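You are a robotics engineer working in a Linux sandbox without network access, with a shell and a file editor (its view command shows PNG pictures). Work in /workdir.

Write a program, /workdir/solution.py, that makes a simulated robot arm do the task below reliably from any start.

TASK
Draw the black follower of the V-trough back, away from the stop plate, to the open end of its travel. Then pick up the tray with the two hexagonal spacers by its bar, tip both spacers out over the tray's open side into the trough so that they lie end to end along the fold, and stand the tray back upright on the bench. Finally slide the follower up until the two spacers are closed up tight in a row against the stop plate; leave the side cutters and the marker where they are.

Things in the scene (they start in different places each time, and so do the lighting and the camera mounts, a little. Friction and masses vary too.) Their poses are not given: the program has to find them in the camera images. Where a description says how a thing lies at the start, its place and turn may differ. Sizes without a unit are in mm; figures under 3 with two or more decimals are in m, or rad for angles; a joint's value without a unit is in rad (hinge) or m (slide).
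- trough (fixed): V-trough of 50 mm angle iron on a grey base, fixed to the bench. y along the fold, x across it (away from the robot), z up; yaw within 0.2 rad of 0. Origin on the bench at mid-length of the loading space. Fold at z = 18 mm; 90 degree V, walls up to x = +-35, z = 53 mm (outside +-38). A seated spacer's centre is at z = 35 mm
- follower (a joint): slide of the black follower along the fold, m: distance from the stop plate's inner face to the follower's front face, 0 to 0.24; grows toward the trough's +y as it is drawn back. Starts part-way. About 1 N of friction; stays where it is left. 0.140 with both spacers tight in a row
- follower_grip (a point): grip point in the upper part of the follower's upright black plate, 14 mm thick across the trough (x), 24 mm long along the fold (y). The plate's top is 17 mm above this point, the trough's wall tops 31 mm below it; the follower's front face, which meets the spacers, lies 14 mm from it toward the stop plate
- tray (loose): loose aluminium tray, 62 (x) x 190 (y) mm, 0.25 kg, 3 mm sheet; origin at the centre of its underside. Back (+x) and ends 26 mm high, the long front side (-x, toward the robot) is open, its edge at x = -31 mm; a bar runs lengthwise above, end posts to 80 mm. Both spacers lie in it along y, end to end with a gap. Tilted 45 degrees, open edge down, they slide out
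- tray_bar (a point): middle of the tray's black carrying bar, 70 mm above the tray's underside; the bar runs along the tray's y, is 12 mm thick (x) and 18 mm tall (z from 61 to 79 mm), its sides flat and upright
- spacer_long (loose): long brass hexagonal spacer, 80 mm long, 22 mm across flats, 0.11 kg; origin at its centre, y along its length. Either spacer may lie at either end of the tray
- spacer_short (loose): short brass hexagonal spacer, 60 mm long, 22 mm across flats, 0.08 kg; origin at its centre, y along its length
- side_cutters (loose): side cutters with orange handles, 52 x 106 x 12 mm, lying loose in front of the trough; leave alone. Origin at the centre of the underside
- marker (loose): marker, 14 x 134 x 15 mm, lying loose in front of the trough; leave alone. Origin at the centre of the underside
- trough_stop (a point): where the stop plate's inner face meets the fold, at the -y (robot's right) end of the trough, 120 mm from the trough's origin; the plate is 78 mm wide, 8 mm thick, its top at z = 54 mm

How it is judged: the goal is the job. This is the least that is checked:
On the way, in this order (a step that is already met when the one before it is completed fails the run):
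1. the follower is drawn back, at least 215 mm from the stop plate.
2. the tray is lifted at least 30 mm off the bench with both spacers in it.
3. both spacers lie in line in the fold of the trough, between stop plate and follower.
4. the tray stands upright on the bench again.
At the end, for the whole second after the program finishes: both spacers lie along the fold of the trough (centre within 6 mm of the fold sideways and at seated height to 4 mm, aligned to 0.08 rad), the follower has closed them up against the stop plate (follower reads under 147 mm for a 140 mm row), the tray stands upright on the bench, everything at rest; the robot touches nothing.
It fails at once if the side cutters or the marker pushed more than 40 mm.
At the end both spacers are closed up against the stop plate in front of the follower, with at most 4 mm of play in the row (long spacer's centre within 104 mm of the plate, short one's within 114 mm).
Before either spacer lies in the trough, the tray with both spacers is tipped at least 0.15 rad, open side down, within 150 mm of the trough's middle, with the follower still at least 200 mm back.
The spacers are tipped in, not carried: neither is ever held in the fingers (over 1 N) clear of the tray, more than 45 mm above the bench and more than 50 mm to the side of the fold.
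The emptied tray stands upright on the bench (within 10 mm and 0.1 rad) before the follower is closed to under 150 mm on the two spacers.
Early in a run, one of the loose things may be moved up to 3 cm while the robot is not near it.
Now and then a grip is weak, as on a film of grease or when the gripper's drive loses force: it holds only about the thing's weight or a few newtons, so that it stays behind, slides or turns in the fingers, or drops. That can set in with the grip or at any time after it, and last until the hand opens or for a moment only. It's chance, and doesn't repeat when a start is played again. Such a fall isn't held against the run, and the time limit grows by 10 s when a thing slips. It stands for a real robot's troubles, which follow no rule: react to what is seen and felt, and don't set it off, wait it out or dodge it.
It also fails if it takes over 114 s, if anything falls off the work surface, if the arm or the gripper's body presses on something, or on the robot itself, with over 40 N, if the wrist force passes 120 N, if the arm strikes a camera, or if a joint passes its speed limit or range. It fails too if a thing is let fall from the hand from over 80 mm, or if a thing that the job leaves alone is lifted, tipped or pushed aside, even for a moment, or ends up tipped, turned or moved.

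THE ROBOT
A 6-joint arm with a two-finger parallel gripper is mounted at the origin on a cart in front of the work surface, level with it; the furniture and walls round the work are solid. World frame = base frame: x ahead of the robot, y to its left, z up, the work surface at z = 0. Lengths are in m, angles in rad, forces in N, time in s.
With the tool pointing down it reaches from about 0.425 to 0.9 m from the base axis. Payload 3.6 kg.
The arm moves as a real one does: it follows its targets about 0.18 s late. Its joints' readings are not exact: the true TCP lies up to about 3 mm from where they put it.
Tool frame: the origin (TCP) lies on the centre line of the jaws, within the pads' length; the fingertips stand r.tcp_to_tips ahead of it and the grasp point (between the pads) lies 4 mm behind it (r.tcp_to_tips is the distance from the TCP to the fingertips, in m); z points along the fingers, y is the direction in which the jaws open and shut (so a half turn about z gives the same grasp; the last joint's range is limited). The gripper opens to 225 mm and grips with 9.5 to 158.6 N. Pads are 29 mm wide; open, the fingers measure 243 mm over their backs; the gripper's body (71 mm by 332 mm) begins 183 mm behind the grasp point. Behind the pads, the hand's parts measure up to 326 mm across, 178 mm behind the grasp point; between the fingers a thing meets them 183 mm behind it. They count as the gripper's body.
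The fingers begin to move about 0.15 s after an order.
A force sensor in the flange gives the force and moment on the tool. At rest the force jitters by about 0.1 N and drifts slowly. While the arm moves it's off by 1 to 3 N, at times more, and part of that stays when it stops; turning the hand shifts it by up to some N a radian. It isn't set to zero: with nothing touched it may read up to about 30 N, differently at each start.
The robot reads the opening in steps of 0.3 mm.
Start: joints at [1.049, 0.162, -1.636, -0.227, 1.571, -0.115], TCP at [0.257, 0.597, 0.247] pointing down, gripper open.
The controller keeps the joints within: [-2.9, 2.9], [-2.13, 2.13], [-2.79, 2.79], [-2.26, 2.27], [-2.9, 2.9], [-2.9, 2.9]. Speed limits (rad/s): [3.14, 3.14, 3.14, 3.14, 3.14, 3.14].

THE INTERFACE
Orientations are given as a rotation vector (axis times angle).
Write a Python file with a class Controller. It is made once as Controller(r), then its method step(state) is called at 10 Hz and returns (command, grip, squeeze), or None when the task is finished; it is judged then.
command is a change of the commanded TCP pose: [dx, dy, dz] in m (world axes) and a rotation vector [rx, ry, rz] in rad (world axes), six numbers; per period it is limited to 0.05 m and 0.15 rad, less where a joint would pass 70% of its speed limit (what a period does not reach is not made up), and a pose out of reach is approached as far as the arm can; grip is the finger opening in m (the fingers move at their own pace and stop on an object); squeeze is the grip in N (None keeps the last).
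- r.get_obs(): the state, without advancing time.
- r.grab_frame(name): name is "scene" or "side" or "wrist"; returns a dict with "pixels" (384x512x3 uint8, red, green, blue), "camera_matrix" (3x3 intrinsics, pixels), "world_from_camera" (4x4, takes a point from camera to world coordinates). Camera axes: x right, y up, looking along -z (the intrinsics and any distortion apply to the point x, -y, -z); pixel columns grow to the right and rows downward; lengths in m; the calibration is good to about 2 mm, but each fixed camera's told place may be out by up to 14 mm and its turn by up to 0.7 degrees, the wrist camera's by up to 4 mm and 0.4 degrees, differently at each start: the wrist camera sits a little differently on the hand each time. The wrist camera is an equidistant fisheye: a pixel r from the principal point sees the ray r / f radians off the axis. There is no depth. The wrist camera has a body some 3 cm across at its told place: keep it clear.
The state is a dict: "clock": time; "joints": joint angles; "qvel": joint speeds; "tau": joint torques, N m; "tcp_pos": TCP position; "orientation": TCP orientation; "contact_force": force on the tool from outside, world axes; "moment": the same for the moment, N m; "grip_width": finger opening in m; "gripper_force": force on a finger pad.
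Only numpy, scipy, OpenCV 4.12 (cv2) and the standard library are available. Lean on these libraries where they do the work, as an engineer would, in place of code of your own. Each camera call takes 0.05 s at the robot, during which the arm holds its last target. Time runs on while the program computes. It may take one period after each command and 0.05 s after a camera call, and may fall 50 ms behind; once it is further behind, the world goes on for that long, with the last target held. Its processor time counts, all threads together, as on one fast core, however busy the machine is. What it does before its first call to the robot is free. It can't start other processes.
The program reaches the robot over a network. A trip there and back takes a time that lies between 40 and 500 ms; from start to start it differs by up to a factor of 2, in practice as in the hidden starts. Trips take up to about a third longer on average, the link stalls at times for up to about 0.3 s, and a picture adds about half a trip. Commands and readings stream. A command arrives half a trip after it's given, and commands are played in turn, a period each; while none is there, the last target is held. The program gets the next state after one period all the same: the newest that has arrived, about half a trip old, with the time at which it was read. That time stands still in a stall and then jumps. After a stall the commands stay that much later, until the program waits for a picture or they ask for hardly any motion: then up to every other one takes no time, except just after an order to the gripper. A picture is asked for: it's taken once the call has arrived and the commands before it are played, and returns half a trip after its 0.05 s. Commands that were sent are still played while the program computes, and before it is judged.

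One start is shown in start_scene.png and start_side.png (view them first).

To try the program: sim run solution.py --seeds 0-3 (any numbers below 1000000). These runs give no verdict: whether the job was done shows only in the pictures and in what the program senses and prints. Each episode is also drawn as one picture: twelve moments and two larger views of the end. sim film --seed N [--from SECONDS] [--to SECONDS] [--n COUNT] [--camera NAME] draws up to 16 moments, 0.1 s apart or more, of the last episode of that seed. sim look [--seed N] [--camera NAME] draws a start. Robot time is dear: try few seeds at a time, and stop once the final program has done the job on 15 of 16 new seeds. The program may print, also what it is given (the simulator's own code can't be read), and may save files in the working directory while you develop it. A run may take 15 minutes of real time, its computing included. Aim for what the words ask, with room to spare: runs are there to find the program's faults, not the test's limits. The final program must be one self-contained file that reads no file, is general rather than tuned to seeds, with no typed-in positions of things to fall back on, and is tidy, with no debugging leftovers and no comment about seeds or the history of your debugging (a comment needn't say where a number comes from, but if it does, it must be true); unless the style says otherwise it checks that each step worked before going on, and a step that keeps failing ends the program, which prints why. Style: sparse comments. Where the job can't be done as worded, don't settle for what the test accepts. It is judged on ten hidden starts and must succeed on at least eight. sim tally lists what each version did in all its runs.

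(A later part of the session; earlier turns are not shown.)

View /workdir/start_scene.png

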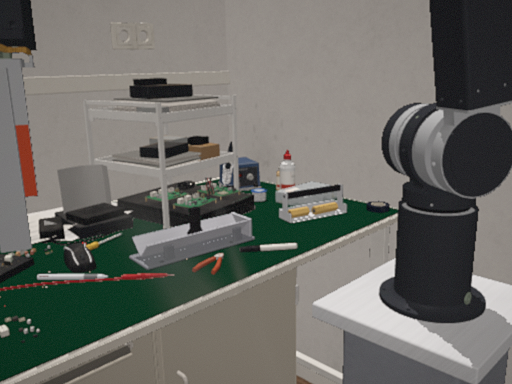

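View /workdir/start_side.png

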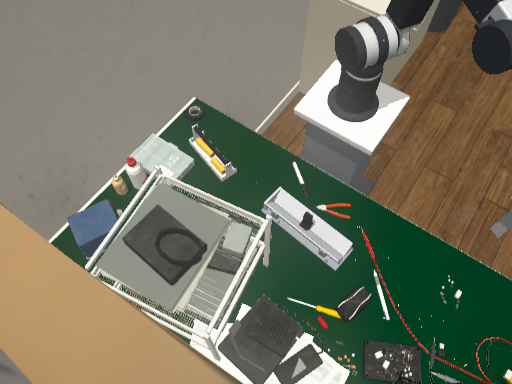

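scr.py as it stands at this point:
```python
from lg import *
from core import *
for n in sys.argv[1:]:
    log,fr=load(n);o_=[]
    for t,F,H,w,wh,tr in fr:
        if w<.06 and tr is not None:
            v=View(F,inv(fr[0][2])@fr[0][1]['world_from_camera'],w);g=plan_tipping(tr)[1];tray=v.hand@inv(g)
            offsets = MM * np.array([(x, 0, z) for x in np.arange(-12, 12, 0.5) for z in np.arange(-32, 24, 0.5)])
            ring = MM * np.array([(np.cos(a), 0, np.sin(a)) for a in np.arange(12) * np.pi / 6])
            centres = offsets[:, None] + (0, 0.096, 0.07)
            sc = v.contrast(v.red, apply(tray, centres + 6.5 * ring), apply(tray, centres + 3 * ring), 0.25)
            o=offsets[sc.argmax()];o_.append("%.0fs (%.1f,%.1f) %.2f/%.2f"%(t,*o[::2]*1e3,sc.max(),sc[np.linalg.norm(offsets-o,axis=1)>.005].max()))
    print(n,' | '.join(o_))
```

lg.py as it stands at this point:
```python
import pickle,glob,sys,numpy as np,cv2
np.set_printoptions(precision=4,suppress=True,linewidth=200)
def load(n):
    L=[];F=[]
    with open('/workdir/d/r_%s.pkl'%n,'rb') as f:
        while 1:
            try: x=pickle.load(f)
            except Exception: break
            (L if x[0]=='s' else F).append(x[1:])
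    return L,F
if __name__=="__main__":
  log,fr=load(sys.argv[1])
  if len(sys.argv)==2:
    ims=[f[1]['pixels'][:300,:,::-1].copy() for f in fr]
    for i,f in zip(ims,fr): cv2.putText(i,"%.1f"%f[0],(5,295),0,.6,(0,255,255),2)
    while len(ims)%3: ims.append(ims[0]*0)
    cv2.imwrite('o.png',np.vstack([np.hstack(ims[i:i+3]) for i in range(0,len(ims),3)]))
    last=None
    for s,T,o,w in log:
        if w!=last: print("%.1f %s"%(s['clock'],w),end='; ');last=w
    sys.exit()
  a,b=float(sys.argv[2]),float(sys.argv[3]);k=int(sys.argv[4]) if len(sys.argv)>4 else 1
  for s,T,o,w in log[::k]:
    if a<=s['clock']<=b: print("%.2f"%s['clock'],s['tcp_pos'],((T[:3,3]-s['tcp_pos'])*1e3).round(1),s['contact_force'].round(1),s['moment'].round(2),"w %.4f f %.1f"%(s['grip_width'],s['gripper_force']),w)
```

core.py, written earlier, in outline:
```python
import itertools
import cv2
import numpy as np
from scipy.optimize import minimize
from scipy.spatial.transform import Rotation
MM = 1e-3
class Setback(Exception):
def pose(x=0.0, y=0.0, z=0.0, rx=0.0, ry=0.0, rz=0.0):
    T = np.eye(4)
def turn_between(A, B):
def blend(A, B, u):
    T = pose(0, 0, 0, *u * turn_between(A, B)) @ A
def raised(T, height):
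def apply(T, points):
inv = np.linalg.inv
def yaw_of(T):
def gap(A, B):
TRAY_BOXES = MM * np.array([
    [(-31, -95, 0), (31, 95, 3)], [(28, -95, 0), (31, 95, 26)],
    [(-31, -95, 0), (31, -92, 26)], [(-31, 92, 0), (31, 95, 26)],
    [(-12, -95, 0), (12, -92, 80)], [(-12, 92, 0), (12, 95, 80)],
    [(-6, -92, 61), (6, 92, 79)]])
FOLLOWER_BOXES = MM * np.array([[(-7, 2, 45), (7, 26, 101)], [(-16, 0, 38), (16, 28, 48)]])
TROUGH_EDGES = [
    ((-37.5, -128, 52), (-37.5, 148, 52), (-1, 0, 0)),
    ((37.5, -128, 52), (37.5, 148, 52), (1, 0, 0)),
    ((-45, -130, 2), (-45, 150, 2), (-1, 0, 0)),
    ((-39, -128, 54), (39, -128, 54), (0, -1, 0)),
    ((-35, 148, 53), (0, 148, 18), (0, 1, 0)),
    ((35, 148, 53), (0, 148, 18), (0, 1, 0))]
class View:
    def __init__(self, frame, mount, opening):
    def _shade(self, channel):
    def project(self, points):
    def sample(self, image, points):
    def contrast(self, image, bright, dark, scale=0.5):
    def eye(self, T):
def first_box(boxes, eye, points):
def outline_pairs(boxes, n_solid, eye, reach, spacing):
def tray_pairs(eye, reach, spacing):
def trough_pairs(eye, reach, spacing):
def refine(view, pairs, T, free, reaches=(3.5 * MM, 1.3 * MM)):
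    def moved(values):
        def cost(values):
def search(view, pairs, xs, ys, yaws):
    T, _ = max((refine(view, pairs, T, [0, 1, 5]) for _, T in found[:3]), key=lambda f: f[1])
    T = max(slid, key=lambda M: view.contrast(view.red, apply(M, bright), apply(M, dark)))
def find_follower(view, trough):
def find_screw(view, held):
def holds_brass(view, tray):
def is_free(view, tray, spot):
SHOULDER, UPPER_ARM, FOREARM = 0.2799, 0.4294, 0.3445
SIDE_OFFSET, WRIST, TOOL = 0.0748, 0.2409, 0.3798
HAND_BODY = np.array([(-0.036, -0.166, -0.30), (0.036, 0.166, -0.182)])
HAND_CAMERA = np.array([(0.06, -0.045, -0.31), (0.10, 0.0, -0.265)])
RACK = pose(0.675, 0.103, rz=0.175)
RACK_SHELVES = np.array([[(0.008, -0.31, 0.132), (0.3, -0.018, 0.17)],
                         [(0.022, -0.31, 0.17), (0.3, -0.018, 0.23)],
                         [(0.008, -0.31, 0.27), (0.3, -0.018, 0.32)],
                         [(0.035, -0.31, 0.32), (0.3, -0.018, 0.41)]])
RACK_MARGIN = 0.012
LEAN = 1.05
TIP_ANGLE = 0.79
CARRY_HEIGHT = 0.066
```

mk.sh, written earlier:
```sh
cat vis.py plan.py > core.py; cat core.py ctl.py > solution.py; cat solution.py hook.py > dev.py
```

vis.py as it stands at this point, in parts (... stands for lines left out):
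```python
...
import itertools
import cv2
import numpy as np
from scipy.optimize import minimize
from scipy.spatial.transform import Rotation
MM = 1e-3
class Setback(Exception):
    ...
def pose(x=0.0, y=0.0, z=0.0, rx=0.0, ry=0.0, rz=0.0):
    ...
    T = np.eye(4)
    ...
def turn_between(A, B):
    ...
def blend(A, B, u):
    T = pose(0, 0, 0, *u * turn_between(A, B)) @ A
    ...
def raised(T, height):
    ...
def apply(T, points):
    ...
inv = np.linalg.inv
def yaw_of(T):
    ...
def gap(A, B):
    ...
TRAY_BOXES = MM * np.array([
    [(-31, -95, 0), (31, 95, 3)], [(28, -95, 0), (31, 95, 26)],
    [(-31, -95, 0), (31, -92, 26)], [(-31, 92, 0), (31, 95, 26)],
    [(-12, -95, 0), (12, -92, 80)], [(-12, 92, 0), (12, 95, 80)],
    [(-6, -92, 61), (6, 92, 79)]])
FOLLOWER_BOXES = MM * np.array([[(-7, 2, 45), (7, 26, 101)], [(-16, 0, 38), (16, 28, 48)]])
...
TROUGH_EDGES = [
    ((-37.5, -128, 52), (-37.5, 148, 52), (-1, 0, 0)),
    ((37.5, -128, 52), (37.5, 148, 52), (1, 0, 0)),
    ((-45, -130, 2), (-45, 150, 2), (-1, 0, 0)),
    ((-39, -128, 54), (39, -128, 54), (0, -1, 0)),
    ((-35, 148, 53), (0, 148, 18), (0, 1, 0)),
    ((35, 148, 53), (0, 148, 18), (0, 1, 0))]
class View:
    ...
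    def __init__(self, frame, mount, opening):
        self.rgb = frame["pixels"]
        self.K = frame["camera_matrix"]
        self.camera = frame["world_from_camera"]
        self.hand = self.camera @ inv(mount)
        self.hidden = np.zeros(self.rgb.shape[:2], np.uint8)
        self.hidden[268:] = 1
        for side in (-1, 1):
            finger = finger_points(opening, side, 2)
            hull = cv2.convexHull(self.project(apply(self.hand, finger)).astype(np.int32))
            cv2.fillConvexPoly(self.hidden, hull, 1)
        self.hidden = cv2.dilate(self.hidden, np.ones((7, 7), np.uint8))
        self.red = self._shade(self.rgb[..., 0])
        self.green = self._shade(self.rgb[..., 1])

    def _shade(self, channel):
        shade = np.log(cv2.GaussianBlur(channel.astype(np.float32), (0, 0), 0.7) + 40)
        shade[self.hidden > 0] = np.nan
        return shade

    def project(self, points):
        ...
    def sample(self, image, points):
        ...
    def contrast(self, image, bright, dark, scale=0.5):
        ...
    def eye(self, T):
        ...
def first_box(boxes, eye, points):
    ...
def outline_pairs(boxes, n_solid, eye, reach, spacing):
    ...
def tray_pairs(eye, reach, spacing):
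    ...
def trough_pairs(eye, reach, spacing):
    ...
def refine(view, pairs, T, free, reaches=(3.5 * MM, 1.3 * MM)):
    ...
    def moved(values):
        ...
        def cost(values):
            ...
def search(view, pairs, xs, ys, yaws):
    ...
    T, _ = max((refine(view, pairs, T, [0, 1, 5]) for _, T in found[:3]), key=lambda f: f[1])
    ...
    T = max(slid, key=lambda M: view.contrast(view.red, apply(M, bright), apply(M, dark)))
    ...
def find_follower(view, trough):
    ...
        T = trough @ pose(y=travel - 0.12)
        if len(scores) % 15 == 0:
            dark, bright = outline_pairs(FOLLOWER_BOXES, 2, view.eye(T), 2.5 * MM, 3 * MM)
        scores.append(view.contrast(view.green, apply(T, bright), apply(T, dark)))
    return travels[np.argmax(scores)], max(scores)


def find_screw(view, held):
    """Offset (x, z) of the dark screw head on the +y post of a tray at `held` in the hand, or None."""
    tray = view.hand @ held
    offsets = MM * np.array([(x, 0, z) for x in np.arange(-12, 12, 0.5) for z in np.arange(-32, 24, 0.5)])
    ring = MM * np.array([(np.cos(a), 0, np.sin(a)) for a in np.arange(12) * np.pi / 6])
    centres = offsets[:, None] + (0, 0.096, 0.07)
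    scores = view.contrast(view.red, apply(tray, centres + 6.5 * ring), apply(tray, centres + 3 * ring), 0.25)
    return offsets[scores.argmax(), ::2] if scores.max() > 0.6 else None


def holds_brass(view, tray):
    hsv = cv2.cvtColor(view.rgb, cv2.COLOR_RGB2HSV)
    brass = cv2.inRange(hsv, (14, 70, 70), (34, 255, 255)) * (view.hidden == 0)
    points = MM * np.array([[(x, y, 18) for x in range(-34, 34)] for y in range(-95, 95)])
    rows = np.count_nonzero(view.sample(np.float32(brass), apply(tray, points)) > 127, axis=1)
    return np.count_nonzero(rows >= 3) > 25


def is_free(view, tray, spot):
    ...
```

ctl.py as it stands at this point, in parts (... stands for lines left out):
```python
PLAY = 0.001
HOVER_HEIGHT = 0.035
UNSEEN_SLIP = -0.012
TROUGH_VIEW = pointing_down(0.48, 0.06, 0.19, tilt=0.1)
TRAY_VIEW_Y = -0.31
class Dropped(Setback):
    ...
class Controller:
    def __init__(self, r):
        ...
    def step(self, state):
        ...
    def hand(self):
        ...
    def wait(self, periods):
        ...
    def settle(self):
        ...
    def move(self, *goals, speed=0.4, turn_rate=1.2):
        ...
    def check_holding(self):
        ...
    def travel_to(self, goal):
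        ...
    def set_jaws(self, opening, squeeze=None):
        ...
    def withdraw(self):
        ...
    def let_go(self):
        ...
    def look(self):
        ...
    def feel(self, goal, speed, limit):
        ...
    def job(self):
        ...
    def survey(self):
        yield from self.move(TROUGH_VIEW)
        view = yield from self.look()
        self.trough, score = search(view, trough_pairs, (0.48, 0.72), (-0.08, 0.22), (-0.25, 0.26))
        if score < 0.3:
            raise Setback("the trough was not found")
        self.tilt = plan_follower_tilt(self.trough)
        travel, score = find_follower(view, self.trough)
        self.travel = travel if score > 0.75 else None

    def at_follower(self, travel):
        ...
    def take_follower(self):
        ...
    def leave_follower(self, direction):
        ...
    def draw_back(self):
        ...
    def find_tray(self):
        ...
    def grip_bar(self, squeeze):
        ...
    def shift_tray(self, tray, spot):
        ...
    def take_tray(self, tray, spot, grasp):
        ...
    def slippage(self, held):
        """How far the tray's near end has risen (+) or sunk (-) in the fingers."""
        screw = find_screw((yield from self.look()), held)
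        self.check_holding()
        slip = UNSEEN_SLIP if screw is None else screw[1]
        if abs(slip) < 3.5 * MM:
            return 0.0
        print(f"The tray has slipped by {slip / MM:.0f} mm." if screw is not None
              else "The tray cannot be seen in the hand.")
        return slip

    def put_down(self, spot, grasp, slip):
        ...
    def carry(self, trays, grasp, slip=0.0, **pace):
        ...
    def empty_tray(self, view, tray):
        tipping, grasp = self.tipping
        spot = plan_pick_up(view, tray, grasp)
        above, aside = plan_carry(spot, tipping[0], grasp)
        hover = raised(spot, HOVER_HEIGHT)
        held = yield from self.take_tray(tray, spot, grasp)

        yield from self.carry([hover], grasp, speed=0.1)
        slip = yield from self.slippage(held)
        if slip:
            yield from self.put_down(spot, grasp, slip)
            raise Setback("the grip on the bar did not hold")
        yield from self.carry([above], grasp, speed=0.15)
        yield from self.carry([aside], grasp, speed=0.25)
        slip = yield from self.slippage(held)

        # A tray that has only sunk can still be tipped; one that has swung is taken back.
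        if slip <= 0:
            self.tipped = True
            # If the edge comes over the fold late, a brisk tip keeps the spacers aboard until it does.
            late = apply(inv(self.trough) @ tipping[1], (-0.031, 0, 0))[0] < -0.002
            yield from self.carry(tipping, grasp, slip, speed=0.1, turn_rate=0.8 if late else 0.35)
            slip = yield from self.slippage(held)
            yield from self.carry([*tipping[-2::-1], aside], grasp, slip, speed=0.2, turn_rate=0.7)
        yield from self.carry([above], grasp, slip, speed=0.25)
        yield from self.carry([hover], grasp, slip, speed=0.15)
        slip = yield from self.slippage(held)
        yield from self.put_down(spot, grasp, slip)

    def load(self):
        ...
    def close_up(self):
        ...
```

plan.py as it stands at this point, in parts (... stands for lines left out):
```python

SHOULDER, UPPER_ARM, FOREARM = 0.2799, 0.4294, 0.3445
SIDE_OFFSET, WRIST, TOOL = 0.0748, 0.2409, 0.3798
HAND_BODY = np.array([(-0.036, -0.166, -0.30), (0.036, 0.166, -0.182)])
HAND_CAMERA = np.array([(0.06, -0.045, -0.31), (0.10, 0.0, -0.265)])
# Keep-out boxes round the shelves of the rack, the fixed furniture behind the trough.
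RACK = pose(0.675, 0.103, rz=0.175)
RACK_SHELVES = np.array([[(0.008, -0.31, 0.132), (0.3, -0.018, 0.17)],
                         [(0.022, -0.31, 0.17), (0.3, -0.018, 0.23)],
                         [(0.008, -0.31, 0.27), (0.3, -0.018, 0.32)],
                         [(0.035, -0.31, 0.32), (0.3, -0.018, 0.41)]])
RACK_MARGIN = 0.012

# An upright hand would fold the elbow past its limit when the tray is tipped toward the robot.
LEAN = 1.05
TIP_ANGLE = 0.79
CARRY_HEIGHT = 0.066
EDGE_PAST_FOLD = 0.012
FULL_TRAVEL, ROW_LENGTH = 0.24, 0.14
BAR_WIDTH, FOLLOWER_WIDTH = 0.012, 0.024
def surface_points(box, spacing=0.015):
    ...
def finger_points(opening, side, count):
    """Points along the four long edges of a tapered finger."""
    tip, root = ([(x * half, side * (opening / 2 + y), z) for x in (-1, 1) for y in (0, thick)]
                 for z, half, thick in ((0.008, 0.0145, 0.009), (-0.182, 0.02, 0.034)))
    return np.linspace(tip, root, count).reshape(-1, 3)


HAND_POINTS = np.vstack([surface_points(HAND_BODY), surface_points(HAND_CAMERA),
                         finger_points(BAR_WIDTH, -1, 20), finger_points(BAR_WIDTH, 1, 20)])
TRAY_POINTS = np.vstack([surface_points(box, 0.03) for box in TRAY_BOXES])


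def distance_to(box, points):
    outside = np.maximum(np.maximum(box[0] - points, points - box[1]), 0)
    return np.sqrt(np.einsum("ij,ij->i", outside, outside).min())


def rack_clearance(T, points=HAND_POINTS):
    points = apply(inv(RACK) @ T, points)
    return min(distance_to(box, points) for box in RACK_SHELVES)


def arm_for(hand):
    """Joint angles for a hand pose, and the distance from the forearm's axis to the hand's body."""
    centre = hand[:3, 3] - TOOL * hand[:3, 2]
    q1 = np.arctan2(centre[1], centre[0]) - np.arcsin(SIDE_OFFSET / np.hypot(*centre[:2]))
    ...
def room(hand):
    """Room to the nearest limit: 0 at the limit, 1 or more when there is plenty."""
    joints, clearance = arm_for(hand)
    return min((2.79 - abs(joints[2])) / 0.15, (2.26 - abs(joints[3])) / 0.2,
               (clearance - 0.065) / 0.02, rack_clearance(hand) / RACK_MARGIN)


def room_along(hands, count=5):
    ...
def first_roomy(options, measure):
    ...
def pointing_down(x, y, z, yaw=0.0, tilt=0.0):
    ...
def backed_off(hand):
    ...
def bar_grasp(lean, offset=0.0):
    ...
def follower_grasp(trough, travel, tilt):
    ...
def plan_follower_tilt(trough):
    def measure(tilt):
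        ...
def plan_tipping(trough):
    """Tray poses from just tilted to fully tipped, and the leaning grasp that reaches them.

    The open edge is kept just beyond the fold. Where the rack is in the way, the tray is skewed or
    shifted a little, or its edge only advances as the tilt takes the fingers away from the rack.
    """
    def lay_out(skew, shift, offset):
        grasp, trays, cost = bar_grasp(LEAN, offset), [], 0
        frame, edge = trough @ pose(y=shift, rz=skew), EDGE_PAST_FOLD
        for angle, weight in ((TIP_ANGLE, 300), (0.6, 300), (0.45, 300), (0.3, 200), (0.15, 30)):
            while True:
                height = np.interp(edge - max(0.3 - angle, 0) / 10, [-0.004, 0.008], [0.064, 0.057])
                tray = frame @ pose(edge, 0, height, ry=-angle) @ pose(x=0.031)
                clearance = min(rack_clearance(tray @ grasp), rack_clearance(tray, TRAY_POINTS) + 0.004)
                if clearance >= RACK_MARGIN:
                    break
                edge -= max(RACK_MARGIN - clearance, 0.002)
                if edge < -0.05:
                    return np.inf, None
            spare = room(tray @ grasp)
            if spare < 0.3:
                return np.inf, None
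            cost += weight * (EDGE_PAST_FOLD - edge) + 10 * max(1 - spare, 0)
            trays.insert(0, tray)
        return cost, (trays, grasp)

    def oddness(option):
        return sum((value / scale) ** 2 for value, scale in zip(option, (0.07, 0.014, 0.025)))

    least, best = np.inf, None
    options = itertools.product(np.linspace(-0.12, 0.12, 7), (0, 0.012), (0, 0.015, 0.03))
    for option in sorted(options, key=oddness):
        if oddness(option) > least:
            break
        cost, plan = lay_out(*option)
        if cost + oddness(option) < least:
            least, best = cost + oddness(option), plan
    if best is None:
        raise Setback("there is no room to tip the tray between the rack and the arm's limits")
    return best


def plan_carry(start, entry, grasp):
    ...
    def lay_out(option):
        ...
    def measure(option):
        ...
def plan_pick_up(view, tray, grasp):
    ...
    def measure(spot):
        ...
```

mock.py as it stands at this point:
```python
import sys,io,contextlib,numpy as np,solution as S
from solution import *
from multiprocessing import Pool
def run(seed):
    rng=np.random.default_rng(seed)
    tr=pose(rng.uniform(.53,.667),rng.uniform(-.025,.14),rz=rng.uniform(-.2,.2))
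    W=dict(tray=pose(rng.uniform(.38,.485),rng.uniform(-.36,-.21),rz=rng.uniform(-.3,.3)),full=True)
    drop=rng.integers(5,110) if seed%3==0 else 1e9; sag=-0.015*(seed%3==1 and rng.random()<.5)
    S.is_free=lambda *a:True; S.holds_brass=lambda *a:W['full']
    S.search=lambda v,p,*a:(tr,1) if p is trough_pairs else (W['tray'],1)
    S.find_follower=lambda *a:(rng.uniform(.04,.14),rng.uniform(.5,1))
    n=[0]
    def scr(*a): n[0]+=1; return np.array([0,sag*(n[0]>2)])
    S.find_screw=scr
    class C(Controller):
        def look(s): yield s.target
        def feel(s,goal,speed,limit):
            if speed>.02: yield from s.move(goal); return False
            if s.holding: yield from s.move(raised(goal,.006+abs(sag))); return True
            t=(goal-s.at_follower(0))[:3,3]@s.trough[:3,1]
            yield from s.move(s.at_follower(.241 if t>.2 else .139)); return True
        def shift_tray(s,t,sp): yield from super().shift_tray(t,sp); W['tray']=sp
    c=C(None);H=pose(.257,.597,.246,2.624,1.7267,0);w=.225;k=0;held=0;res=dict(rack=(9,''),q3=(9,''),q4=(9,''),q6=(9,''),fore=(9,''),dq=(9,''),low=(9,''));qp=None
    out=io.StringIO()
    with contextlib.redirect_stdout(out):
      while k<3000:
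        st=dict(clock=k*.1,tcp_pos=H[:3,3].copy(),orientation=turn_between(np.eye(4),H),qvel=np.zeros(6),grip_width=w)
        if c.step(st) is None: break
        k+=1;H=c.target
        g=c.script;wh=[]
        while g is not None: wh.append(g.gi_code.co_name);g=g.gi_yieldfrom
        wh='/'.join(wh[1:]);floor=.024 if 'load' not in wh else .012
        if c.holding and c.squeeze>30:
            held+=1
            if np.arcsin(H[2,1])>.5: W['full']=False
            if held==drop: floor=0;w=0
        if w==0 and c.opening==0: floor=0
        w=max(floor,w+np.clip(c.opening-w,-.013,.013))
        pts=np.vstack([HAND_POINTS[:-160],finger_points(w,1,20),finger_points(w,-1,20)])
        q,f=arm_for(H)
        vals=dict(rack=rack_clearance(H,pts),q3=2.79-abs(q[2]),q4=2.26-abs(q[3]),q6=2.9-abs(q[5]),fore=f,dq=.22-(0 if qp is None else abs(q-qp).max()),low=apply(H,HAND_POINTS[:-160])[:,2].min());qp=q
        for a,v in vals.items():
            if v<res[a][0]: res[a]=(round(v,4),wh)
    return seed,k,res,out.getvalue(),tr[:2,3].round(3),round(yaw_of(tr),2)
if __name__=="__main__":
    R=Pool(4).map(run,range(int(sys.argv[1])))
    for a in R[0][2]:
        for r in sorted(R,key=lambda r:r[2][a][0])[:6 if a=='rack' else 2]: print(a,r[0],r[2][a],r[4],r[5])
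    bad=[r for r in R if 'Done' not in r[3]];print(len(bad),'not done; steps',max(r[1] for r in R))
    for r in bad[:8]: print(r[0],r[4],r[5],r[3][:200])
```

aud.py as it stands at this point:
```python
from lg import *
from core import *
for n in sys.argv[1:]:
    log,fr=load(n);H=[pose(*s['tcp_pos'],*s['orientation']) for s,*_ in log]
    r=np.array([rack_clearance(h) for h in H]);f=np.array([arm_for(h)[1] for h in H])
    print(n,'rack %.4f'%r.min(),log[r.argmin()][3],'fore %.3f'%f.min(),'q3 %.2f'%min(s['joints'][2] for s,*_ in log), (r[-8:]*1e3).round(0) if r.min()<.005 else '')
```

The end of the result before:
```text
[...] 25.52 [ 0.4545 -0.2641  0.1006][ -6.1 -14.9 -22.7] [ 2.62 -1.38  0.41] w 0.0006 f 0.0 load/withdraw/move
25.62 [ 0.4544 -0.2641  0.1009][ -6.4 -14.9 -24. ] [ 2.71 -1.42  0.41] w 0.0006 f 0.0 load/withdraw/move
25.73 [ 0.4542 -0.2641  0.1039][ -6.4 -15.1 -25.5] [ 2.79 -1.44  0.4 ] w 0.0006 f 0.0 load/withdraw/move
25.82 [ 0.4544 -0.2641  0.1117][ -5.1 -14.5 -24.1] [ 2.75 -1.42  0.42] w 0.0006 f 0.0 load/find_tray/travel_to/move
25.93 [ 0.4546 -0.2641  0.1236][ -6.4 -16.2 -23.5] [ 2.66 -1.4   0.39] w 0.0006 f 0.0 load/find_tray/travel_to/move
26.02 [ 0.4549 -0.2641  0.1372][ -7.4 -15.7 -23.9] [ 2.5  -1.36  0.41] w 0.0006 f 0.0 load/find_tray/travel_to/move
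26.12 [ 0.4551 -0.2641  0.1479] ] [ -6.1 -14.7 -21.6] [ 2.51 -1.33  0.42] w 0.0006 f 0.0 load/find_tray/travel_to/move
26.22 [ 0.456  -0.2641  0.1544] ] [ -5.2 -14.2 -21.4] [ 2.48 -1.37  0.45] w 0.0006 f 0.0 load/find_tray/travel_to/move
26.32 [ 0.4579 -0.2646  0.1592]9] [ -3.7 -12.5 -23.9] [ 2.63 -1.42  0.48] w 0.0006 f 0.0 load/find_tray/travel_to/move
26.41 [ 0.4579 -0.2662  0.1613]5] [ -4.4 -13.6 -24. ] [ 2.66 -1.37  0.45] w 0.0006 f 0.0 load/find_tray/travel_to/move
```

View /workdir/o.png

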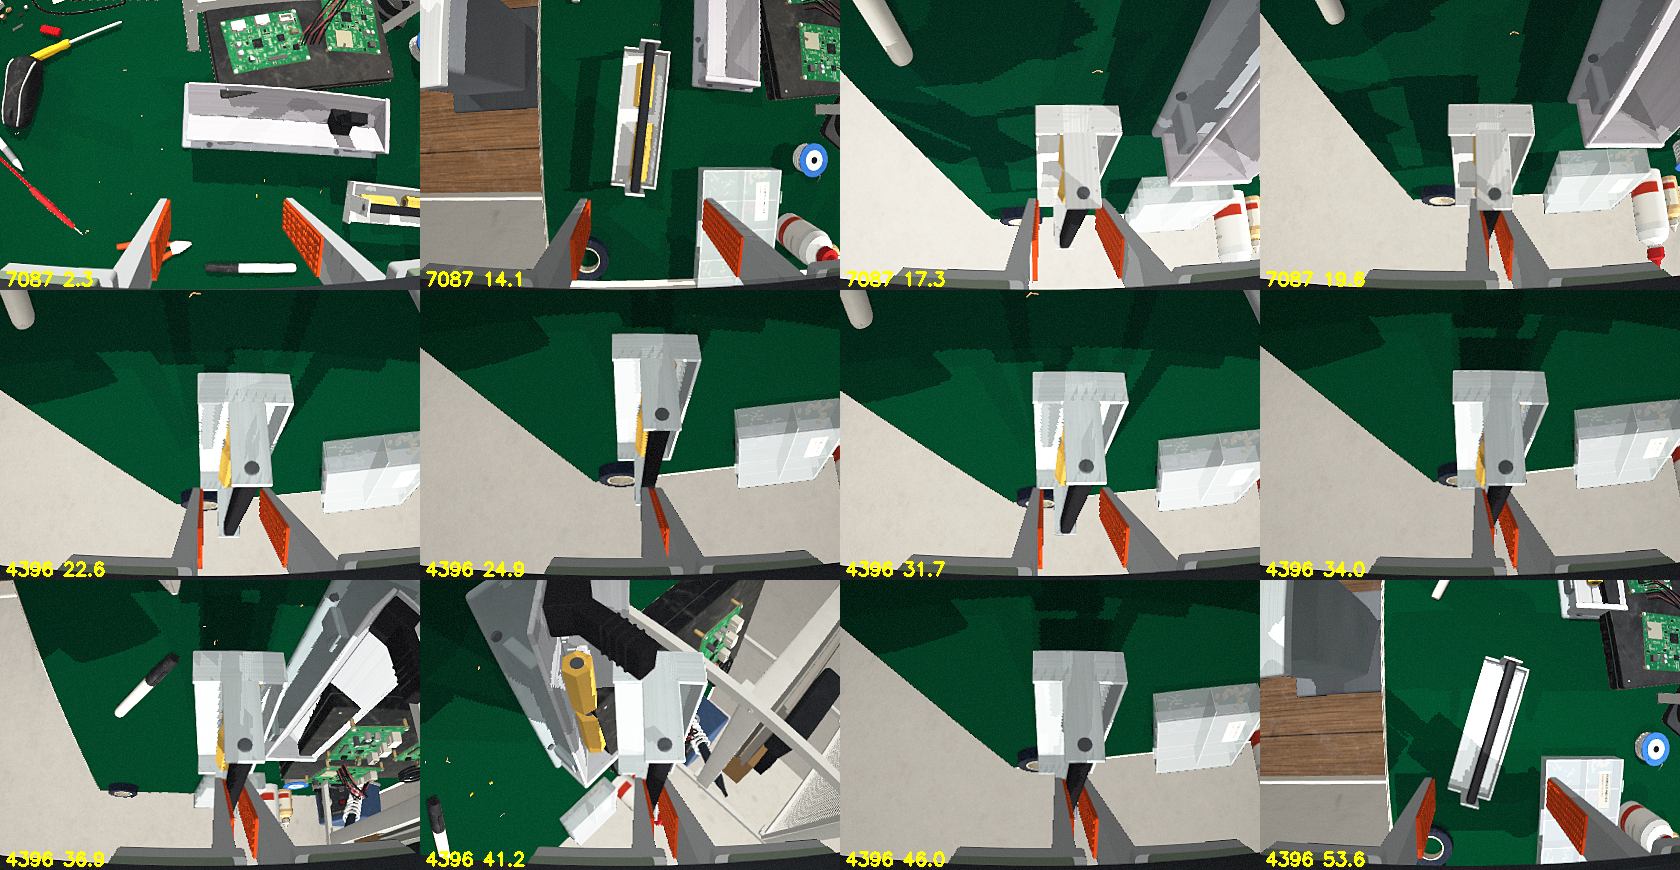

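```bash
cd /workdir; python3 - <<'E'
s=open('vis.py').read()
s=s.replace('''        self.red = self._shade(self.rgb[..., 0])
        self.green = self._shade(self.rgb[..., 1])

    def _shade(self, channel):
        shade = np.log(cv2.GaussianBlur(channel.astype(np.float32), (0, 0), 0.7) + 40)
        shade[self.hidden > 0] = np.nan
        return shade
''','''        shades = np.log(cv2.GaussianBlur(np.float32(self.rgb), (0, 0), 0.7) + 40)
        self.unmasked_red, green, _ = cv2.split(shades)
        self.red = np.where(self.hidden, np.nan, self.unmasked_red)
        self.green = np.where(self.hidden, np.nan, green)
''').replace('''    scores = view.contrast(view.red, apply(tray, centres + 6.5 * ring), apply(tray, centres + 3 * ring), 0.25)''','''    around, on = apply(tray, centres + 6.5 * ring), apply(tray, centres + 3 * ring)
    scores = view.contrast(view.unmasked_red, around, on, 0.25)''').replace("scores.max() > 0.6","scores.max() > 0.85")
open('vis.py','w').write(s)
c=open('ctl.py').read().replace("(-0.08, 0.22)","(-0.11, 0.2)");open('ctl.py','w').write(c)
r=open('scr.py').read().replace("v.red","v.unmasked_red");open('scr.py','w').write(r)
E
sh mk.sh; python3 scr.py 7087 4396 5539 549 5491 6804 317 7684; python3 lg.py 4396 34 37 | cut -c1-31,50-
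cat > t7.py <<'E'
from core import *
from multiprocessing import Pool
def f(a):
    x,y,w=a;tr=pose(x,y,rz=w)
    try:
        ti=plan_follower_tilt(tr);trays,g=plan_tipping(tr);e=[(inv(tr)@T@pose(x=-.031)) for T in trays]
        return "%4d,%3d s%3d o%2d"%(1e3*e[0][0,3],1e3*e[1][0,3],100*yaw_of(e[0])*1.001,1e3*g[1,3]+9)
    except Setback: return "%-17s"%"   FAIL"
X=(.53,.57,.6,.63,.65,.67)
for w in (-.2,-.1,0,.2):
    print('yaw',w,X)
    for y in (-.06,-.03,0,.04): print("%5.2f"%y,' |'.join(Pool(4).map(f,[(x,y,w) for x in X])))
E
OMP_NUM_THREADS=1 python3 t7.py
```

```text
7087 17s (2.0,-1.0) 0.99/0.72 | 20s (-4.0,0.0) 0.99/0.95 | 32s (1.0,-0.5) 0.99/0.73 | 34s (-4.0,0.0) 0.99/0.96 | 47s (1.0,-0.5) 0.99/0.76 | 49s (-3.5,0.0) 0.99/0.96 | 62s (1.0,-0.5) 0.99/0.77 | 64s (-4.0,0.0) 0.99/0.96
4396 23s (4.0,-0.5) 0.99/0.71 | 25s (-9.5,7.0) 0.84/0.79 | 32s (0.5,-1.5) 0.99/0.85 | 34s (0.0,-1.0) 0.99/0.80 | 37s (0.0,-8.5) 0.99/0.74 | 41s (0.0,-9.0) 0.99/0.76 | 46s (0.0,-8.5) 0.99/0.74
5539 22s (4.5,1.0) 0.99/0.73 | 24s (1.0,0.5) 0.99/0.80 | 28s (0.5,0.5) 0.99/0.93 | 33s (0.5,0.5) 0.99/0.89 | 39s (-8.5,-7.0) 0.74/0.67
549 17s (0.0,-1.0) 0.97/0.64 | 19s (1.0,-1.0) 0.97/0.70 | 22s (1.0,-1.0) 0.97/0.70 | 27s (0.5,-1.0) 0.97/0.72 | 32s (0.5,-1.0) 0.97/0.69 | 51s (4.5,16.0) 0.40/0.40
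5491 25s (3.0,-1.0) 0.99/0.80 | 28s (0.0,-1.5) 0.99/0.70 | 31s (7.5,13.5) 1.00/0.99 | 35s (-0.5,-1.5) 0.99/0.80 | 41s (-0.5,-1.5) 0.99/0.75
6804 25s (4.5,0.0) 0.99/0.72 | 28s (1.0,0.0) 0.99/0.73 | 31s (0.5,0.0) 0.99/0.81 | 36s (0.0,0.0) 0.99/0.72 | 41s (0.5,0.0) 0.99/0.76
317 21s (-0.5,-2.5) 1.00/0.64 | 23s (-4.5,-5.0) 1.00/0.83 | 26s (-4.5,-5.0) 1.00/0.84 | 30s (-4.5,-5.0) 1.00/0.80 | 35s (-4.5,-5.0) 1.00/0.82
7684 23s (3.0,-0.5) 0.97/0.68 | 25s (0.0,-1.5) 0.97/0.74 | 28s (0.0,-1.0) 0.97/0.73 | 32s (-0.5,-1.5) 0.97/0.72 | 37s (-0.5,-1.5) 0.97/0.70
34.46 [ 0.4544 -0.2639  0.1005][ -5.8 -14.9 -27.8] [ 4.06 -1.76  0.39] w 0.0116 f 59.9 load/empty_tray/carry/move
34.56 [ 0.4544 -0.2639  0.1005][ -5.8 -14.9 -27.7] [ 4.06 -1.75  0.4 ] w 0.0116 f 59.9 load/empty_tray/carry/move
34.66 [ 0.4544 -0.2639  0.1007][ -5.9 -14.7 -28.2] [ 4.13 -1.77  0.41] w 0.0116 f 59.9 load/empty_tray/carry/move
34.75 [ 0.4544 -0.2639  0.102 ][ -5.6 -14.9 -28.9] [ 4.19 -1.8   0.41] w 0.0116 f 59.9 load/empty_tray/carry/move
34.86 [ 0.4544 -0.2639  0.1059][ -5.7 -14.8 -28.5] [ 4.18 -1.81  0.39] w 0.0116 f 59.9 load/empty_tray/carry/move
34.95 [ 0.4545 -0.2639  0.1112][ -5.5 -14.6 -28.7] [ 4.11 -1.79  0.41] w 0.0116 f 59.9 load/empty_tray/carry/move
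35.05 [ 0.4547 -0.2639  0.1179][ -5.5 -16.1 -25. ] [ 3.19 -1.62  0.54] w 0.0119 f 33.4 load/empty_tray/carry/move
35.16 [ 0.4546 -0.2638  0.1242][ -6.1 -15.4 -26.7] [ 4.02 -1.73  0.41] w 0.0116 f 60.0 load/empty_tray/carry/move
35.26 [ 0.4547 -0.2637  0.1285][ -5.3 -16.2 -27.3] [ 3.88 -1.74  0.45] w 0.0116 f 60.0 load/empty_tray/carry/move
35.36 [ 0.4551 -0.2611  0.1307][ -4.8 -17.4 -27.7] [ 3.84 -1.71  0.49] w 0.0116 f 60.0 load/empty_tray/carry/move
35.45 [ 0.4564 -0.2549  0.1318][ -6.3 -16.9 -28.2] [ 3.92 -1.67  0.45] w 0.0116 f 60.0 load/empty_tray/carry/move
35.56 [ 0.4594 -0.2415  0.1326]6] [ -5.  -16.1 -27.1] [ 3.9  -1.6   0.49] w 0.0116 f 60.0 load/empty_tray/carry/move
35.66 [ 0.4622 -0.2235  0.1324]4] [ -5.2 -16.  -27.1] [ 4.09 -1.47  0.47] w 0.0116 f 60.0 load/empty_tray/carry/move
35.75 [ 0.4644 -0.205   0.1319]9] [ -4.8 -14.6 -26.6] [ 4.24 -1.31  0.37] w 0.0116 f 60.0 load/empty_tray/carry/move
35.85 [ 0.4679 -0.1831  0.1319]8] [ -6.1 -16.3 -29.4] [ 4.23 -1.19  0.41] w 0.0116 f 60.0 load/empty_tray/carry/move
35.97 [ 0.4722 -0.1567  0.1319]9] [ -6.3 -16.7 -27.5] [ 4.29 -0.98  0.39] w 0.0116 f 60.0 load/empty_tray/carry/move
36.04 [ 0.4749 -0.1395  0.1319]8] [ -5.9 -17.2 -25.7] [ 4.35 -0.86  0.38] w 0.0116 f 60.0 load/empty_tray/carry/move
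36.16 [ 0.4791 -0.1127  0.1319]9] [ -4.5 -16.1 -27.2] [ 4.43 -0.65  0.36] w 0.0116 f 60.0 load/empty_tray/carry/move
36.26 [ 0.4829 -0.0896  0.1326]6] [ -5.  -15.8 -27.2] [ 4.44 -0.45  0.35] w 0.0116 f 60.0 load/empty_tray/carry/move
36.36 [ 0.4871 -0.0664  0.1344][ -6.8 -17.4 -23.6] [ 4.3  -0.22  0.25] w 0.0116 f 60.0 load/empty_tray/carry/move
36.46 [ 0.4912 -0.0432  0.1355][ -4.5 -15.7 -27.3] [ 4.35 -0.11  0.37] w 0.0116 f 60.0 load/empty_tray/carry/move
36.56 [ 0.4947 -0.0203  0.1356][ -4.8 -14.3 -25.9] [4.5  0.06 0.35] w 0.0116 f 60.0 load/empty_tray/slippage/look/wait
36.66 [0.4978 0.0004 0.1357] [ 4.8 -15.7 -28.5] [4.57 0.21 0.39] w 0.0116 f 60.0 load/empty_tray/slippage/look/wait
36.76 [0.5001 0.0167 0.1355] [ 4.8 -13.2 -27.1] [4.52 0.32 0.39] w 0.0116 f 60.0 load/empty_tray/slippage/look/wait
36.86 [0.5013 0.0276 0.1343] [ 5.7 -12.5 -27.9] [4.62 0.41 0.35] w 0.0116 f 60.0 load/empty_tray/carry/move
yaw -0.2 (0.53, 0.57, 0.6, 0.63, 0.65, 0.67)
-0.06  -17, 11 s 12 o30 | -43,-11 s 12 o30 |   FAIL           |   FAIL           |   FAIL           |   FAIL          
-0.03  -16, 11 s  4 o15 |   3, 11 s  4 o30 | -11, 11 s  4 o30 | -13,  4 s 12 o30 | -31,-12 s 12 o30 |   FAIL          
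 0.00   12, 12 s  0 o15 |  11, 11 s  4 o15 |   0, 11 s  4 o15 | -14,  0 s  4 o15 | -29,-10 s 12 o 0 | -48,-30 s 12 o 0
 0.04   11, 12 s  0 o 0 |  11, 12 s  0 o 0 |  11, 12 s  0 o 0 |  -7,  5 s  4 o 0 | -25,-10 s  8 o 0 | -44,-31 s  8 o 0
yaw -0.1 (0.53, 0.57, 0.6, 0.63, 0.65, 0.67)
-0.06    0, 11 s  4 o30 |   5, 11 s  8 o30 | -21, 11 s  8 o30 | -10, 11 s 12 o30 | -32, -1 s 12 o30 |   FAIL          
-0.03   11, 11 s  4 o15 |  11, 11 s  4 o15 |  11, 11 s  4 o15 |  -5, 11 s  8 o15 | -18,  0 s 12 o15 | -37,-19 s 12 o15
 0.00   11, 12 s  0 o 0 |  12, 12 s  0 o 0 |  11, 11 s  4 o 0 |  -7,  9 s  4 o 0 | -23, -4 s  8 o 0 | -40,-22 s 12 o 0
 0.04   11, 12 s  0 o 0 |  12, 12 s  0 o 0 |  12, 12 s  0 o 0 |  -1, 11 s  4 o 0 | -21, -8 s  4 o 0 | -40,-27 s  8 o 0
yaw 0 (0.53, 0.57, 0.6, 0.63, 0.65, 0.67)
-0.06   11, 11 s  4 o15 |   7, 11 s  4 o30 |  11, 11 s  4 o30 |   4, 11 s  4 o30 |  -3, 11 s 12 o30 | -33, -4 s 12 o30
-0.03    2, 12 s  0 o 0 |  12, 12 s  0 o15 |  12, 12 s  0 o15 |   3, 11 s  4 o15 | -16,  2 s  4 o15 | -40, -8 s 12 o 0
 0.00   12, 12 s  0 o 0 |  12, 12 s  0 o 0 |  12, 12 s  0 o 0 |   0, 12 s  0 o 0 | -18, -1 s  4 o 0 | -34,-18 s  8 o 0
 0.04   12, 12 s  0 o 0 |  12, 12 s  0 o 0 |  12, 12 s  0 o 0 |   0, 12 s  0 o 0 | -15, -1 s  8 o 0 | -37,-24 s  4 o 0
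yaw 0.2 (0.53, 0.57, 0.6, 0.63, 0.65, 0.67)
-0.06   11, 11 s-12 o30 |  11, 11 s -8 o15 |  11, 11 s -8 o15 |  11, 11 s -8 o15 |  -3, 11 s -8 o30 | -33, -4 s -8 o30
-0.03   11, 11 s -8 o15 |  11, 11 s -8 o 0 |  11, 11 s -8 o 0 |  11, 11 s -8 o 0 |  -1, 11 s -4 o15 | -21, -7 s -4 o15
 0.00   11, 11 s -4 o15 |  11, 11 s -4 o 0 |  11, 11 s -4 o 0 |  11, 11 s -4 o 0 |  -4, 10 s  0 o15 | -24,-11 s  0 o15
 0.04   11, 12 s  0 o 0 |  11, 12 s  0 o 0 |  11, 12 s  0 o 0 |  10, 12 s  0 o 0 | -10,  0 s  0 o 0 | -29,-18 s  0 o15
```

```bash
cd /workdir; python3 - <<'E'
s=open('vis.py').read()
a=s.index("def find_screw");b=s.index("def holds_brass")
s=s[:a]+'''def find_screw(view, held):
    """Offset (x, z) of the dark screw head on the +y post of a tray at `held` in the hand, or None."""
    xs, zs = np.arange(-20, 20.1, 0.5), np.arange(-40, 32.1, 0.5)
    post = MM * np.stack(np.broadcast_arrays(xs, 96, 70 + zs[:, None]), -1)
    patch = view.sample(view.unmasked_red, apply(view.hand @ held, post))
    template = np.float32(np.clip(np.hypot(*np.mgrid[-15:16, -15:16]) / 2 - 4, 0, 1))
    _, score, _, (i, j) = cv2.minMaxLoc(cv2.matchTemplate(patch, template, cv2.TM_CCOEFF_NORMED))
    return MM * np.array([xs[i + 15], zs[j + 15]]) if score > 0.75 else None


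'''+s[b:]
open('vis.py','w').write(s)
p=open('plan.py').read()
p=p.replace("[[(0.008, -0.31, 0.132)","[[(0.011, -0.31, 0.132)")
p=p.replace('''HAND_POINTS = np.vstack([surface_points(HAND_BODY), surface_points(HAND_CAMERA),
                         finger_points(BAR_WIDTH, -1, 20), finger_points(BAR_WIDTH, 1, 20)])''','''BODY_POINTS = np.vstack([surface_points(HAND_BODY), surface_points(HAND_CAMERA)])
FINGER_POINTS = np.vstack([finger_points(BAR_WIDTH, side, 20) for side in (-1, 1)])''')
p=p.replace('''def rack_clearance(T, points=HAND_POINTS):
    points = apply(inv(RACK) @ T, points)
    return min(distance_to(box, points) for box in RACK_SHELVES)
''','''def rack_distance(T, points):
    points = apply(inv(RACK) @ T, points)
    return min(distance_to(box, points) for box in RACK_SHELVES)


def rack_room(hand):
    """1 at the margin kept from the rack: 12 mm for the hand's body, 7 mm for the fingers."""
    return min(rack_distance(hand, BODY_POINTS) / 0.012, rack_distance(hand, FINGER_POINTS) / 0.007)
''').replace("RACK_MARGIN = 0.012\n","").replace("rack_clearance(hand) / RACK_MARGIN","rack_room(hand)")
a=p.index("        for angle, weight in");b=p.index("            spare = room")
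p=p[:a]+'''        for angle, weight in ((TIP_ANGLE, 300), (0.6, 300), (0.45, 300), (0.32, 200), (0.21, 80), (0.1, 10)):
            while True:
                height = np.interp(edge - max(0.3 - angle, 0) / 10, [-0.004, 0.008], [0.064, 0.057])
                tray = frame @ pose(edge, 0, height, ry=-angle) @ pose(x=0.031)
                if rack_room(tray @ grasp) >= 1 and rack_distance(tray, TRAY_POINTS) > 0.006:
                    break
                edge -= 0.003
                if edge < -0.1 + 0.2 * min(angle, 0.35):
                    return np.inf, None
'''+p[b:]
p=p.replace("np.linspace(-0.12, 0.12, 7)","np.linspace(-0.12, 0.2, 9)")
open('plan.py','w').write(p)
c=open('ctl.py').read().replace("tipping[1], (-0.031","tipping[2], (-0.031").replace("abs(slip) < 3.5 * MM","abs(slip) < 4.5 * MM");open('ctl.py','w').write(c)
t=open('t7.py').read().replace('"%4d,%3d s%3d o%2d"%(1e3*e[0][0,3],1e3*e[1][0,3]','"%4d,%3d s%3d o%2d"%(1e3*e[1][0,3],1e3*e[2][0,3]');open('t7.py','w').write(t)
m=open('mock.py').read().replace("HAND_POINTS[:-160]","BODY_POINTS").replace("pts=np.vstack([BODY_POINTS,","pts=np.vstack([").replace("rack=rack_clearance(H,pts)","rack=rack_distance(H,BODY_POINTS),fing=rack_distance(H,pts)").replace("dict(rack=(9,''),","dict(rack=(9,''),fing=(9,''),").replace("(.53,.667),rng.uniform(-.025,.14)","(.53,.67),rng.uniform(-.06,.14)").replace("if a=='rack'","if a in('rack','fing')")
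open('mock.py','w').write(m)
m=open('aud.py').read().replace("rack_clearance(h)","rack_distance(h,BODY_POINTS)").replace("'fore %.3f'","'fing %.4f'%min(rack_distance(h,FINGER_POINTS) for h in H),'fore %.3f'");open('aud.py','w').write(m)
open('scr.py','w').write('''from lg import *
from core import *
for n in sys.argv[1:]:
    log,fr=load(n);o_=[];g=None
    for t,F,H,w,wh,tr in fr:
        if w<.06 and tr is not None:
            view=View(F,inv(fr[0][2])@fr[0][1]['world_from_camera'],w)
            g=plan_tipping(tr)[1] if g is None else g
            xs, zs = np.arange(-20, 20.1, 0.5), np.arange(-40, 32.1, 0.5)
            post = MM * np.stack(np.broadcast_arrays(xs, 96, 70 + zs[:, None]), -1)
            patch = view.sample(view.unmasked_red, apply(view.hand @ inv(g), post))
            template = np.float32(np.clip(np.hypot(*np.mgrid[-15:16, -15:16]) / 2 - 4, 0, 1))
            M=cv2.matchTemplate(patch, template, cv2.TM_CCOEFF_NORMED);_, score, _, (i, j) = cv2.minMaxLoc(M)
            cv2.circle(M,(i,j),10,0,-1)
            o_.append("%.0fs (%.1f,%.1f) %.2f/%.2f"%(t,xs[i+15],zs[j+15],score,M.max()))
    print(n,' | '.join(o_))
''')
E
sh mk.sh; python3 scr.py 7087 4396 5539 549 5491 6804 317 7684 1377 9580; export OMP_NUM_THREADS=1; python3 t7.py; python3 mock.py 600
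```

```text
7087 17s (2.0,-0.5) 0.96/0.54 | 20s (-4.0,0.0) 0.97/0.77 | 32s (1.0,-0.5) 0.97/0.55 | 34s (-4.0,0.0) 0.97/0.77 | 47s (1.0,-0.5) 0.97/0.55 | 49s (-4.0,0.0) 0.96/0.77 | 62s (1.0,-0.5) 0.97/0.55 | 64s (-4.0,0.0) 0.97/0.77
4396 23s (3.5,0.0) 0.97/0.62 | 25s (-10.0,7.5) 0.57/0.57 | 32s (0.5,-1.5) 0.97/0.59 | 34s (0.0,-0.5) 0.97/0.64 | 37s (0.0,-8.5) 0.97/0.56 | 41s (-0.5,-8.5) 0.97/0.60 | 46s (0.0,-8.5) 0.98/0.57
5539 22s (2.5,6.0) 0.93/0.59 | 24s (-1.0,5.5) 0.92/0.70 | 28s (-1.5,5.5) 0.92/0.77 | 33s (-1.5,5.5) 0.93/0.74 | 39s (12.0,10.5) 0.58/0.50
549 17s (2.0,-6.5) 0.98/0.50 | 19s (3.0,-6.0) 0.97/0.52 | 22s (3.0,-6.5) 0.98/0.54 | 27s (2.5,-6.5) 0.98/0.54 | 32s (3.0,-6.5) 0.97/0.53 | 51s (-4.5,-15.5) 0.34/0.30
5491 25s (3.0,-1.0) 0.97/0.66 | 28s (0.0,-1.0) 0.98/0.55 | 31s (0.0,-1.5) 0.98/0.78 | 35s (-0.5,-1.5) 0.98/0.64 | 41s (-0.5,-1.5) 0.98/0.55
6804 25s (4.5,0.5) 0.99/0.55 | 28s (1.0,0.0) 0.99/0.56 | 31s (1.0,0.0) 0.99/0.56 | 36s (0.5,-0.5) 0.97/0.55 | 41s (0.5,0.0) 0.99/0.57
317 21s (-0.5,-2.5) 0.96/0.56 | 23s (-4.5,-5.0) 0.97/0.61 | 26s (-4.5,-5.0) 0.97/0.64 | 30s (-4.5,-5.0) 0.97/0.60 | 35s (-4.5,-5.0) 0.97/0.61
7684 23s (3.0,-0.5) 0.99/0.52 | 25s (0.0,-1.0) 0.99/0.60 | 28s (0.0,-1.0) 0.99/0.55 | 32s (-0.5,-1.5) 0.99/0.56 | 37s (0.0,-1.5) 0.98/0.59
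1377 23s (4.0,1.0) 0.98/0.59 | 26s (1.5,0.5) 0.98/0.57 | 29s (1.5,0.5) 0.98/0.67 | 33s (-1.5,-15.0) 0.98/0.56 | 38s (-1.0,-15.0) 0.99/0.56
9580 21s (2.5,-0.5) 0.97/0.67 | 23s (-0.5,-1.0) 0.97/0.64 | 31s (0.5,-2.0) 0.97/0.63 | 34s (0.0,-1.5) 0.98/0.63 | 36s (0.0,-1.5) 0.98/0.62 | 40s (-0.5,-1.5) 0.98/0.61 | 44s (-0.5,-2.0) 0.97/0.63
yaw -0.2 (0.53, 0.57, 0.6, 0.63, 0.65, 0.67)
-0.06   -5, 11 s 12 o30 |  -2, 11 s 16 o30 |   8, 11 s 20 o30 | -20,  2 s 20 o30 | -41,-14 s 20 o30 |   FAIL          
-0.03   12, 11 s  0 o30 |  11, 11 s  4 o30 |  11, 11 s  8 o30 |  -2,  8 s  8 o30 | -14, -2 s 12 o30 | -29,-17 s 16 o30
 0.00   12, 11 s  0 o15 |  11, 11 s  4 o15 |  11, 11 s  4 o15 |   2, 11 s  8 o15 | -11,  0 s 12 o 0 | -32,-20 s 12 o 0
 0.04   11, 11 s  0 o 0 |  11, 11 s  0 o 0 |  11, 11 s  0 o 0 |   3, 12 s  0 o 0 | -11, -2 s  8 o 0 | -29,-20 s  8 o 0
yaw -0.1 (0.53, 0.57, 0.6, 0.63, 0.65, 0.67)
-0.06   11, 11 s  4 o30 |  11, 11 s  8 o30 |  11, 11 s 12 o30 |   2, 11 s 12 o30 |   2, 11 s 16 o30 | -17, -5 s 16 o30
-0.03   11, 11 s  4 o15 |  12, 12 s  0 o15 |  11, 11 s  4 o15 |   5, 11 s  4 o30 |  -2,  8 s 12 o15 | -23, -8 s 12 o15
 0.00   12, 11 s  0 o 0 |  12, 11 s  0 o 0 |  11, 11 s  4 o 0 |   8, 11 s  4 o 0 | -11,  0 s  4 o 0 | -23,-11 s 12 o 0
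 0.04   12, 11 s  0 o 0 |  12, 11 s  0 o 0 |  12, 11 s  0 o 0 |   9, 12 s  0 o 0 |  -8,  2 s  4 o 0 | -23,-14 s 12 o 0
yaw 0 (0.53, 0.57, 0.6, 0.63, 0.65, 0.67)
-0.06   11, 11 s  4 o15 |  11, 11 s  4 o30 |  12, 11 s  0 o30 |  11, 11 s  4 o30 |   0, 11 s  4 o30 |  -8,  2 s 12 o30
-0.03   12, 11 s  0 o 0 |  12, 11 s  0 o15 |  12, 11 s  0 o15 |  11, 11 s  4 o15 |   0, 11 s  4 o15 | -11,  0 s 12 o15
 0.00   12, 11 s  0 o 0 |  12, 11 s  0 o 0 |  12, 11 s  0 o 0 |  12, 11 s  0 o 0 |  -2,  8 s  4 o 0 | -20, -8 s  8 o 0
 0.04   12, 11 s  0 o 0 |  12, 11 s  0 o 0 |  12, 11 s  0 o 0 |  12, 11 s  0 o 0 |  -2,  5 s  4 o 0 | -20,-11 s  8 o 0
yaw 0.2 (0.53, 0.57, 0.6, 0.63, 0.65, 0.67)
-0.06   11, 11 s-12 o30 |  11, 11 s -8 o15 |  11, 11 s -8 o15 |  11, 11 s -8 o15 |  11, 11 s -8 o30 |  -2,  8 s -4 o30
-0.03   11, 11 s -8 o15 |  11, 11 s -8 o 0 |  11, 11 s -8 o 0 |  11, 11 s -8 o 0 |  11, 11 s -4 o15 |  -8,  2 s -4 o15
 0.00   11, 11 s -4 o15 |  11, 11 s -4 o 0 |  11, 11 s -4 o 0 |  11, 11 s -4 o 0 |   5, 11 s -4 o 0 |  -9, -3 s  0 o15
 0.04   11, 11 s  0 o 0 |  11, 11 s  0 o 0 |  11, 11 s  0 o 0 |  11, 11 s  0 o 0 |   3, 11 s  0 o 0 | -18, -9 s  0 o 0
rack 518 (np.float64(0.0089), 'load/empty_tray/carry/move') [0.56  0.125] -0.02
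rack 493 (np.float64(0.0091), 'load/empty_tray/carry/move') [0.651 0.091] 0.08
rack 475 (np.float64(0.0092), 'load/empty_tray/carry/move') [0.538 0.074] -0.16
rack 448 (np.float64(0.0094), 'load/empty_tray/carry/move') [ 0.535 -0.038] -0.03
rack 430 (np.float64(0.01), 'load/empty_tray/carry/move') [0.635 0.083] 0.19
rack 82 (np.float64(0.0105), 'load/empty_tray/carry/move') [0.67  0.111] -0.11
fing 535 (np.float64(0.0004), 'draw_back/leave_follower/let_go/withdraw/move') [ 0.668 -0.012] -0.09
fing 505 (np.float64(0.0031), 'load/empty_tray/carry/move') [0.649 0.081] -0.19
fing 439 (np.float64(0.0038), 'load/empty_tray/carry/move') [0.666 0.051] 0.17
fing 554 (np.float64(0.0043), 'load/find_tray/travel_to/move') [0.669 0.026] -0.17
fing 481 (np.float64(0.0044), 'load/empty_tray/carry/move') [0.651 0.074] -0.09
fing 280 (np.float64(0.0052), 'close_up/leave_follower/let_go/withdraw/move') [0.67  0.086] 0.11
q3 372 (np.float64(0.0941), 'load/empty_tray/take_tray/move') [0.628 0.069] -0.12
q3 275 (np.float64(0.0949), 'load/empty_tray/take_tray/move') [0.659 0.1  ] -0.19
q4 176 (np.float64(0.1884), 'load/empty_tray/slippage/look') [ 0.657 -0.03 ] 0.17
q4 317 (np.float64(0.1944), 'load/empty_tray/slippage/look') [ 0.661 -0.019] 0.19
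q6 131 (np.float64(0.1744), 'load/empty_tray/take_tray/shift_tray/shift_tray/move') [0.621 0.06 ] 0.01
q6 11 (np.float64(0.2025), 'load/empty_tray/take_tray/shift_tray/shift_tray/move') [0.548 0.04 ] 0.04
fore 182 (np.float64(0.0784), 'load/empty_tray/take_tray/travel_to/move') [0.553 0.004] -0.01
fore 15 (np.float64(0.0785), 'load/empty_tray/take_tray/travel_to/move') [0.627 0.103] -0.06
dq 486 (np.float64(0.0653), 'load/find_tray/travel_to/move') [0.642 0.138] -0.19
dq 408 (np.float64(0.0662), 'load/find_tray/travel_to/move') [ 0.614 -0.017] -0.12
low 0 (np.float64(0.0486), 'load/empty_tray/carry/move') [ 0.619 -0.006] -0.18
low 1 (np.float64(0.0486), 'load/empty_tray/carry/move') [0.602 0.13 ] -0.14
0 not done; steps 485
```

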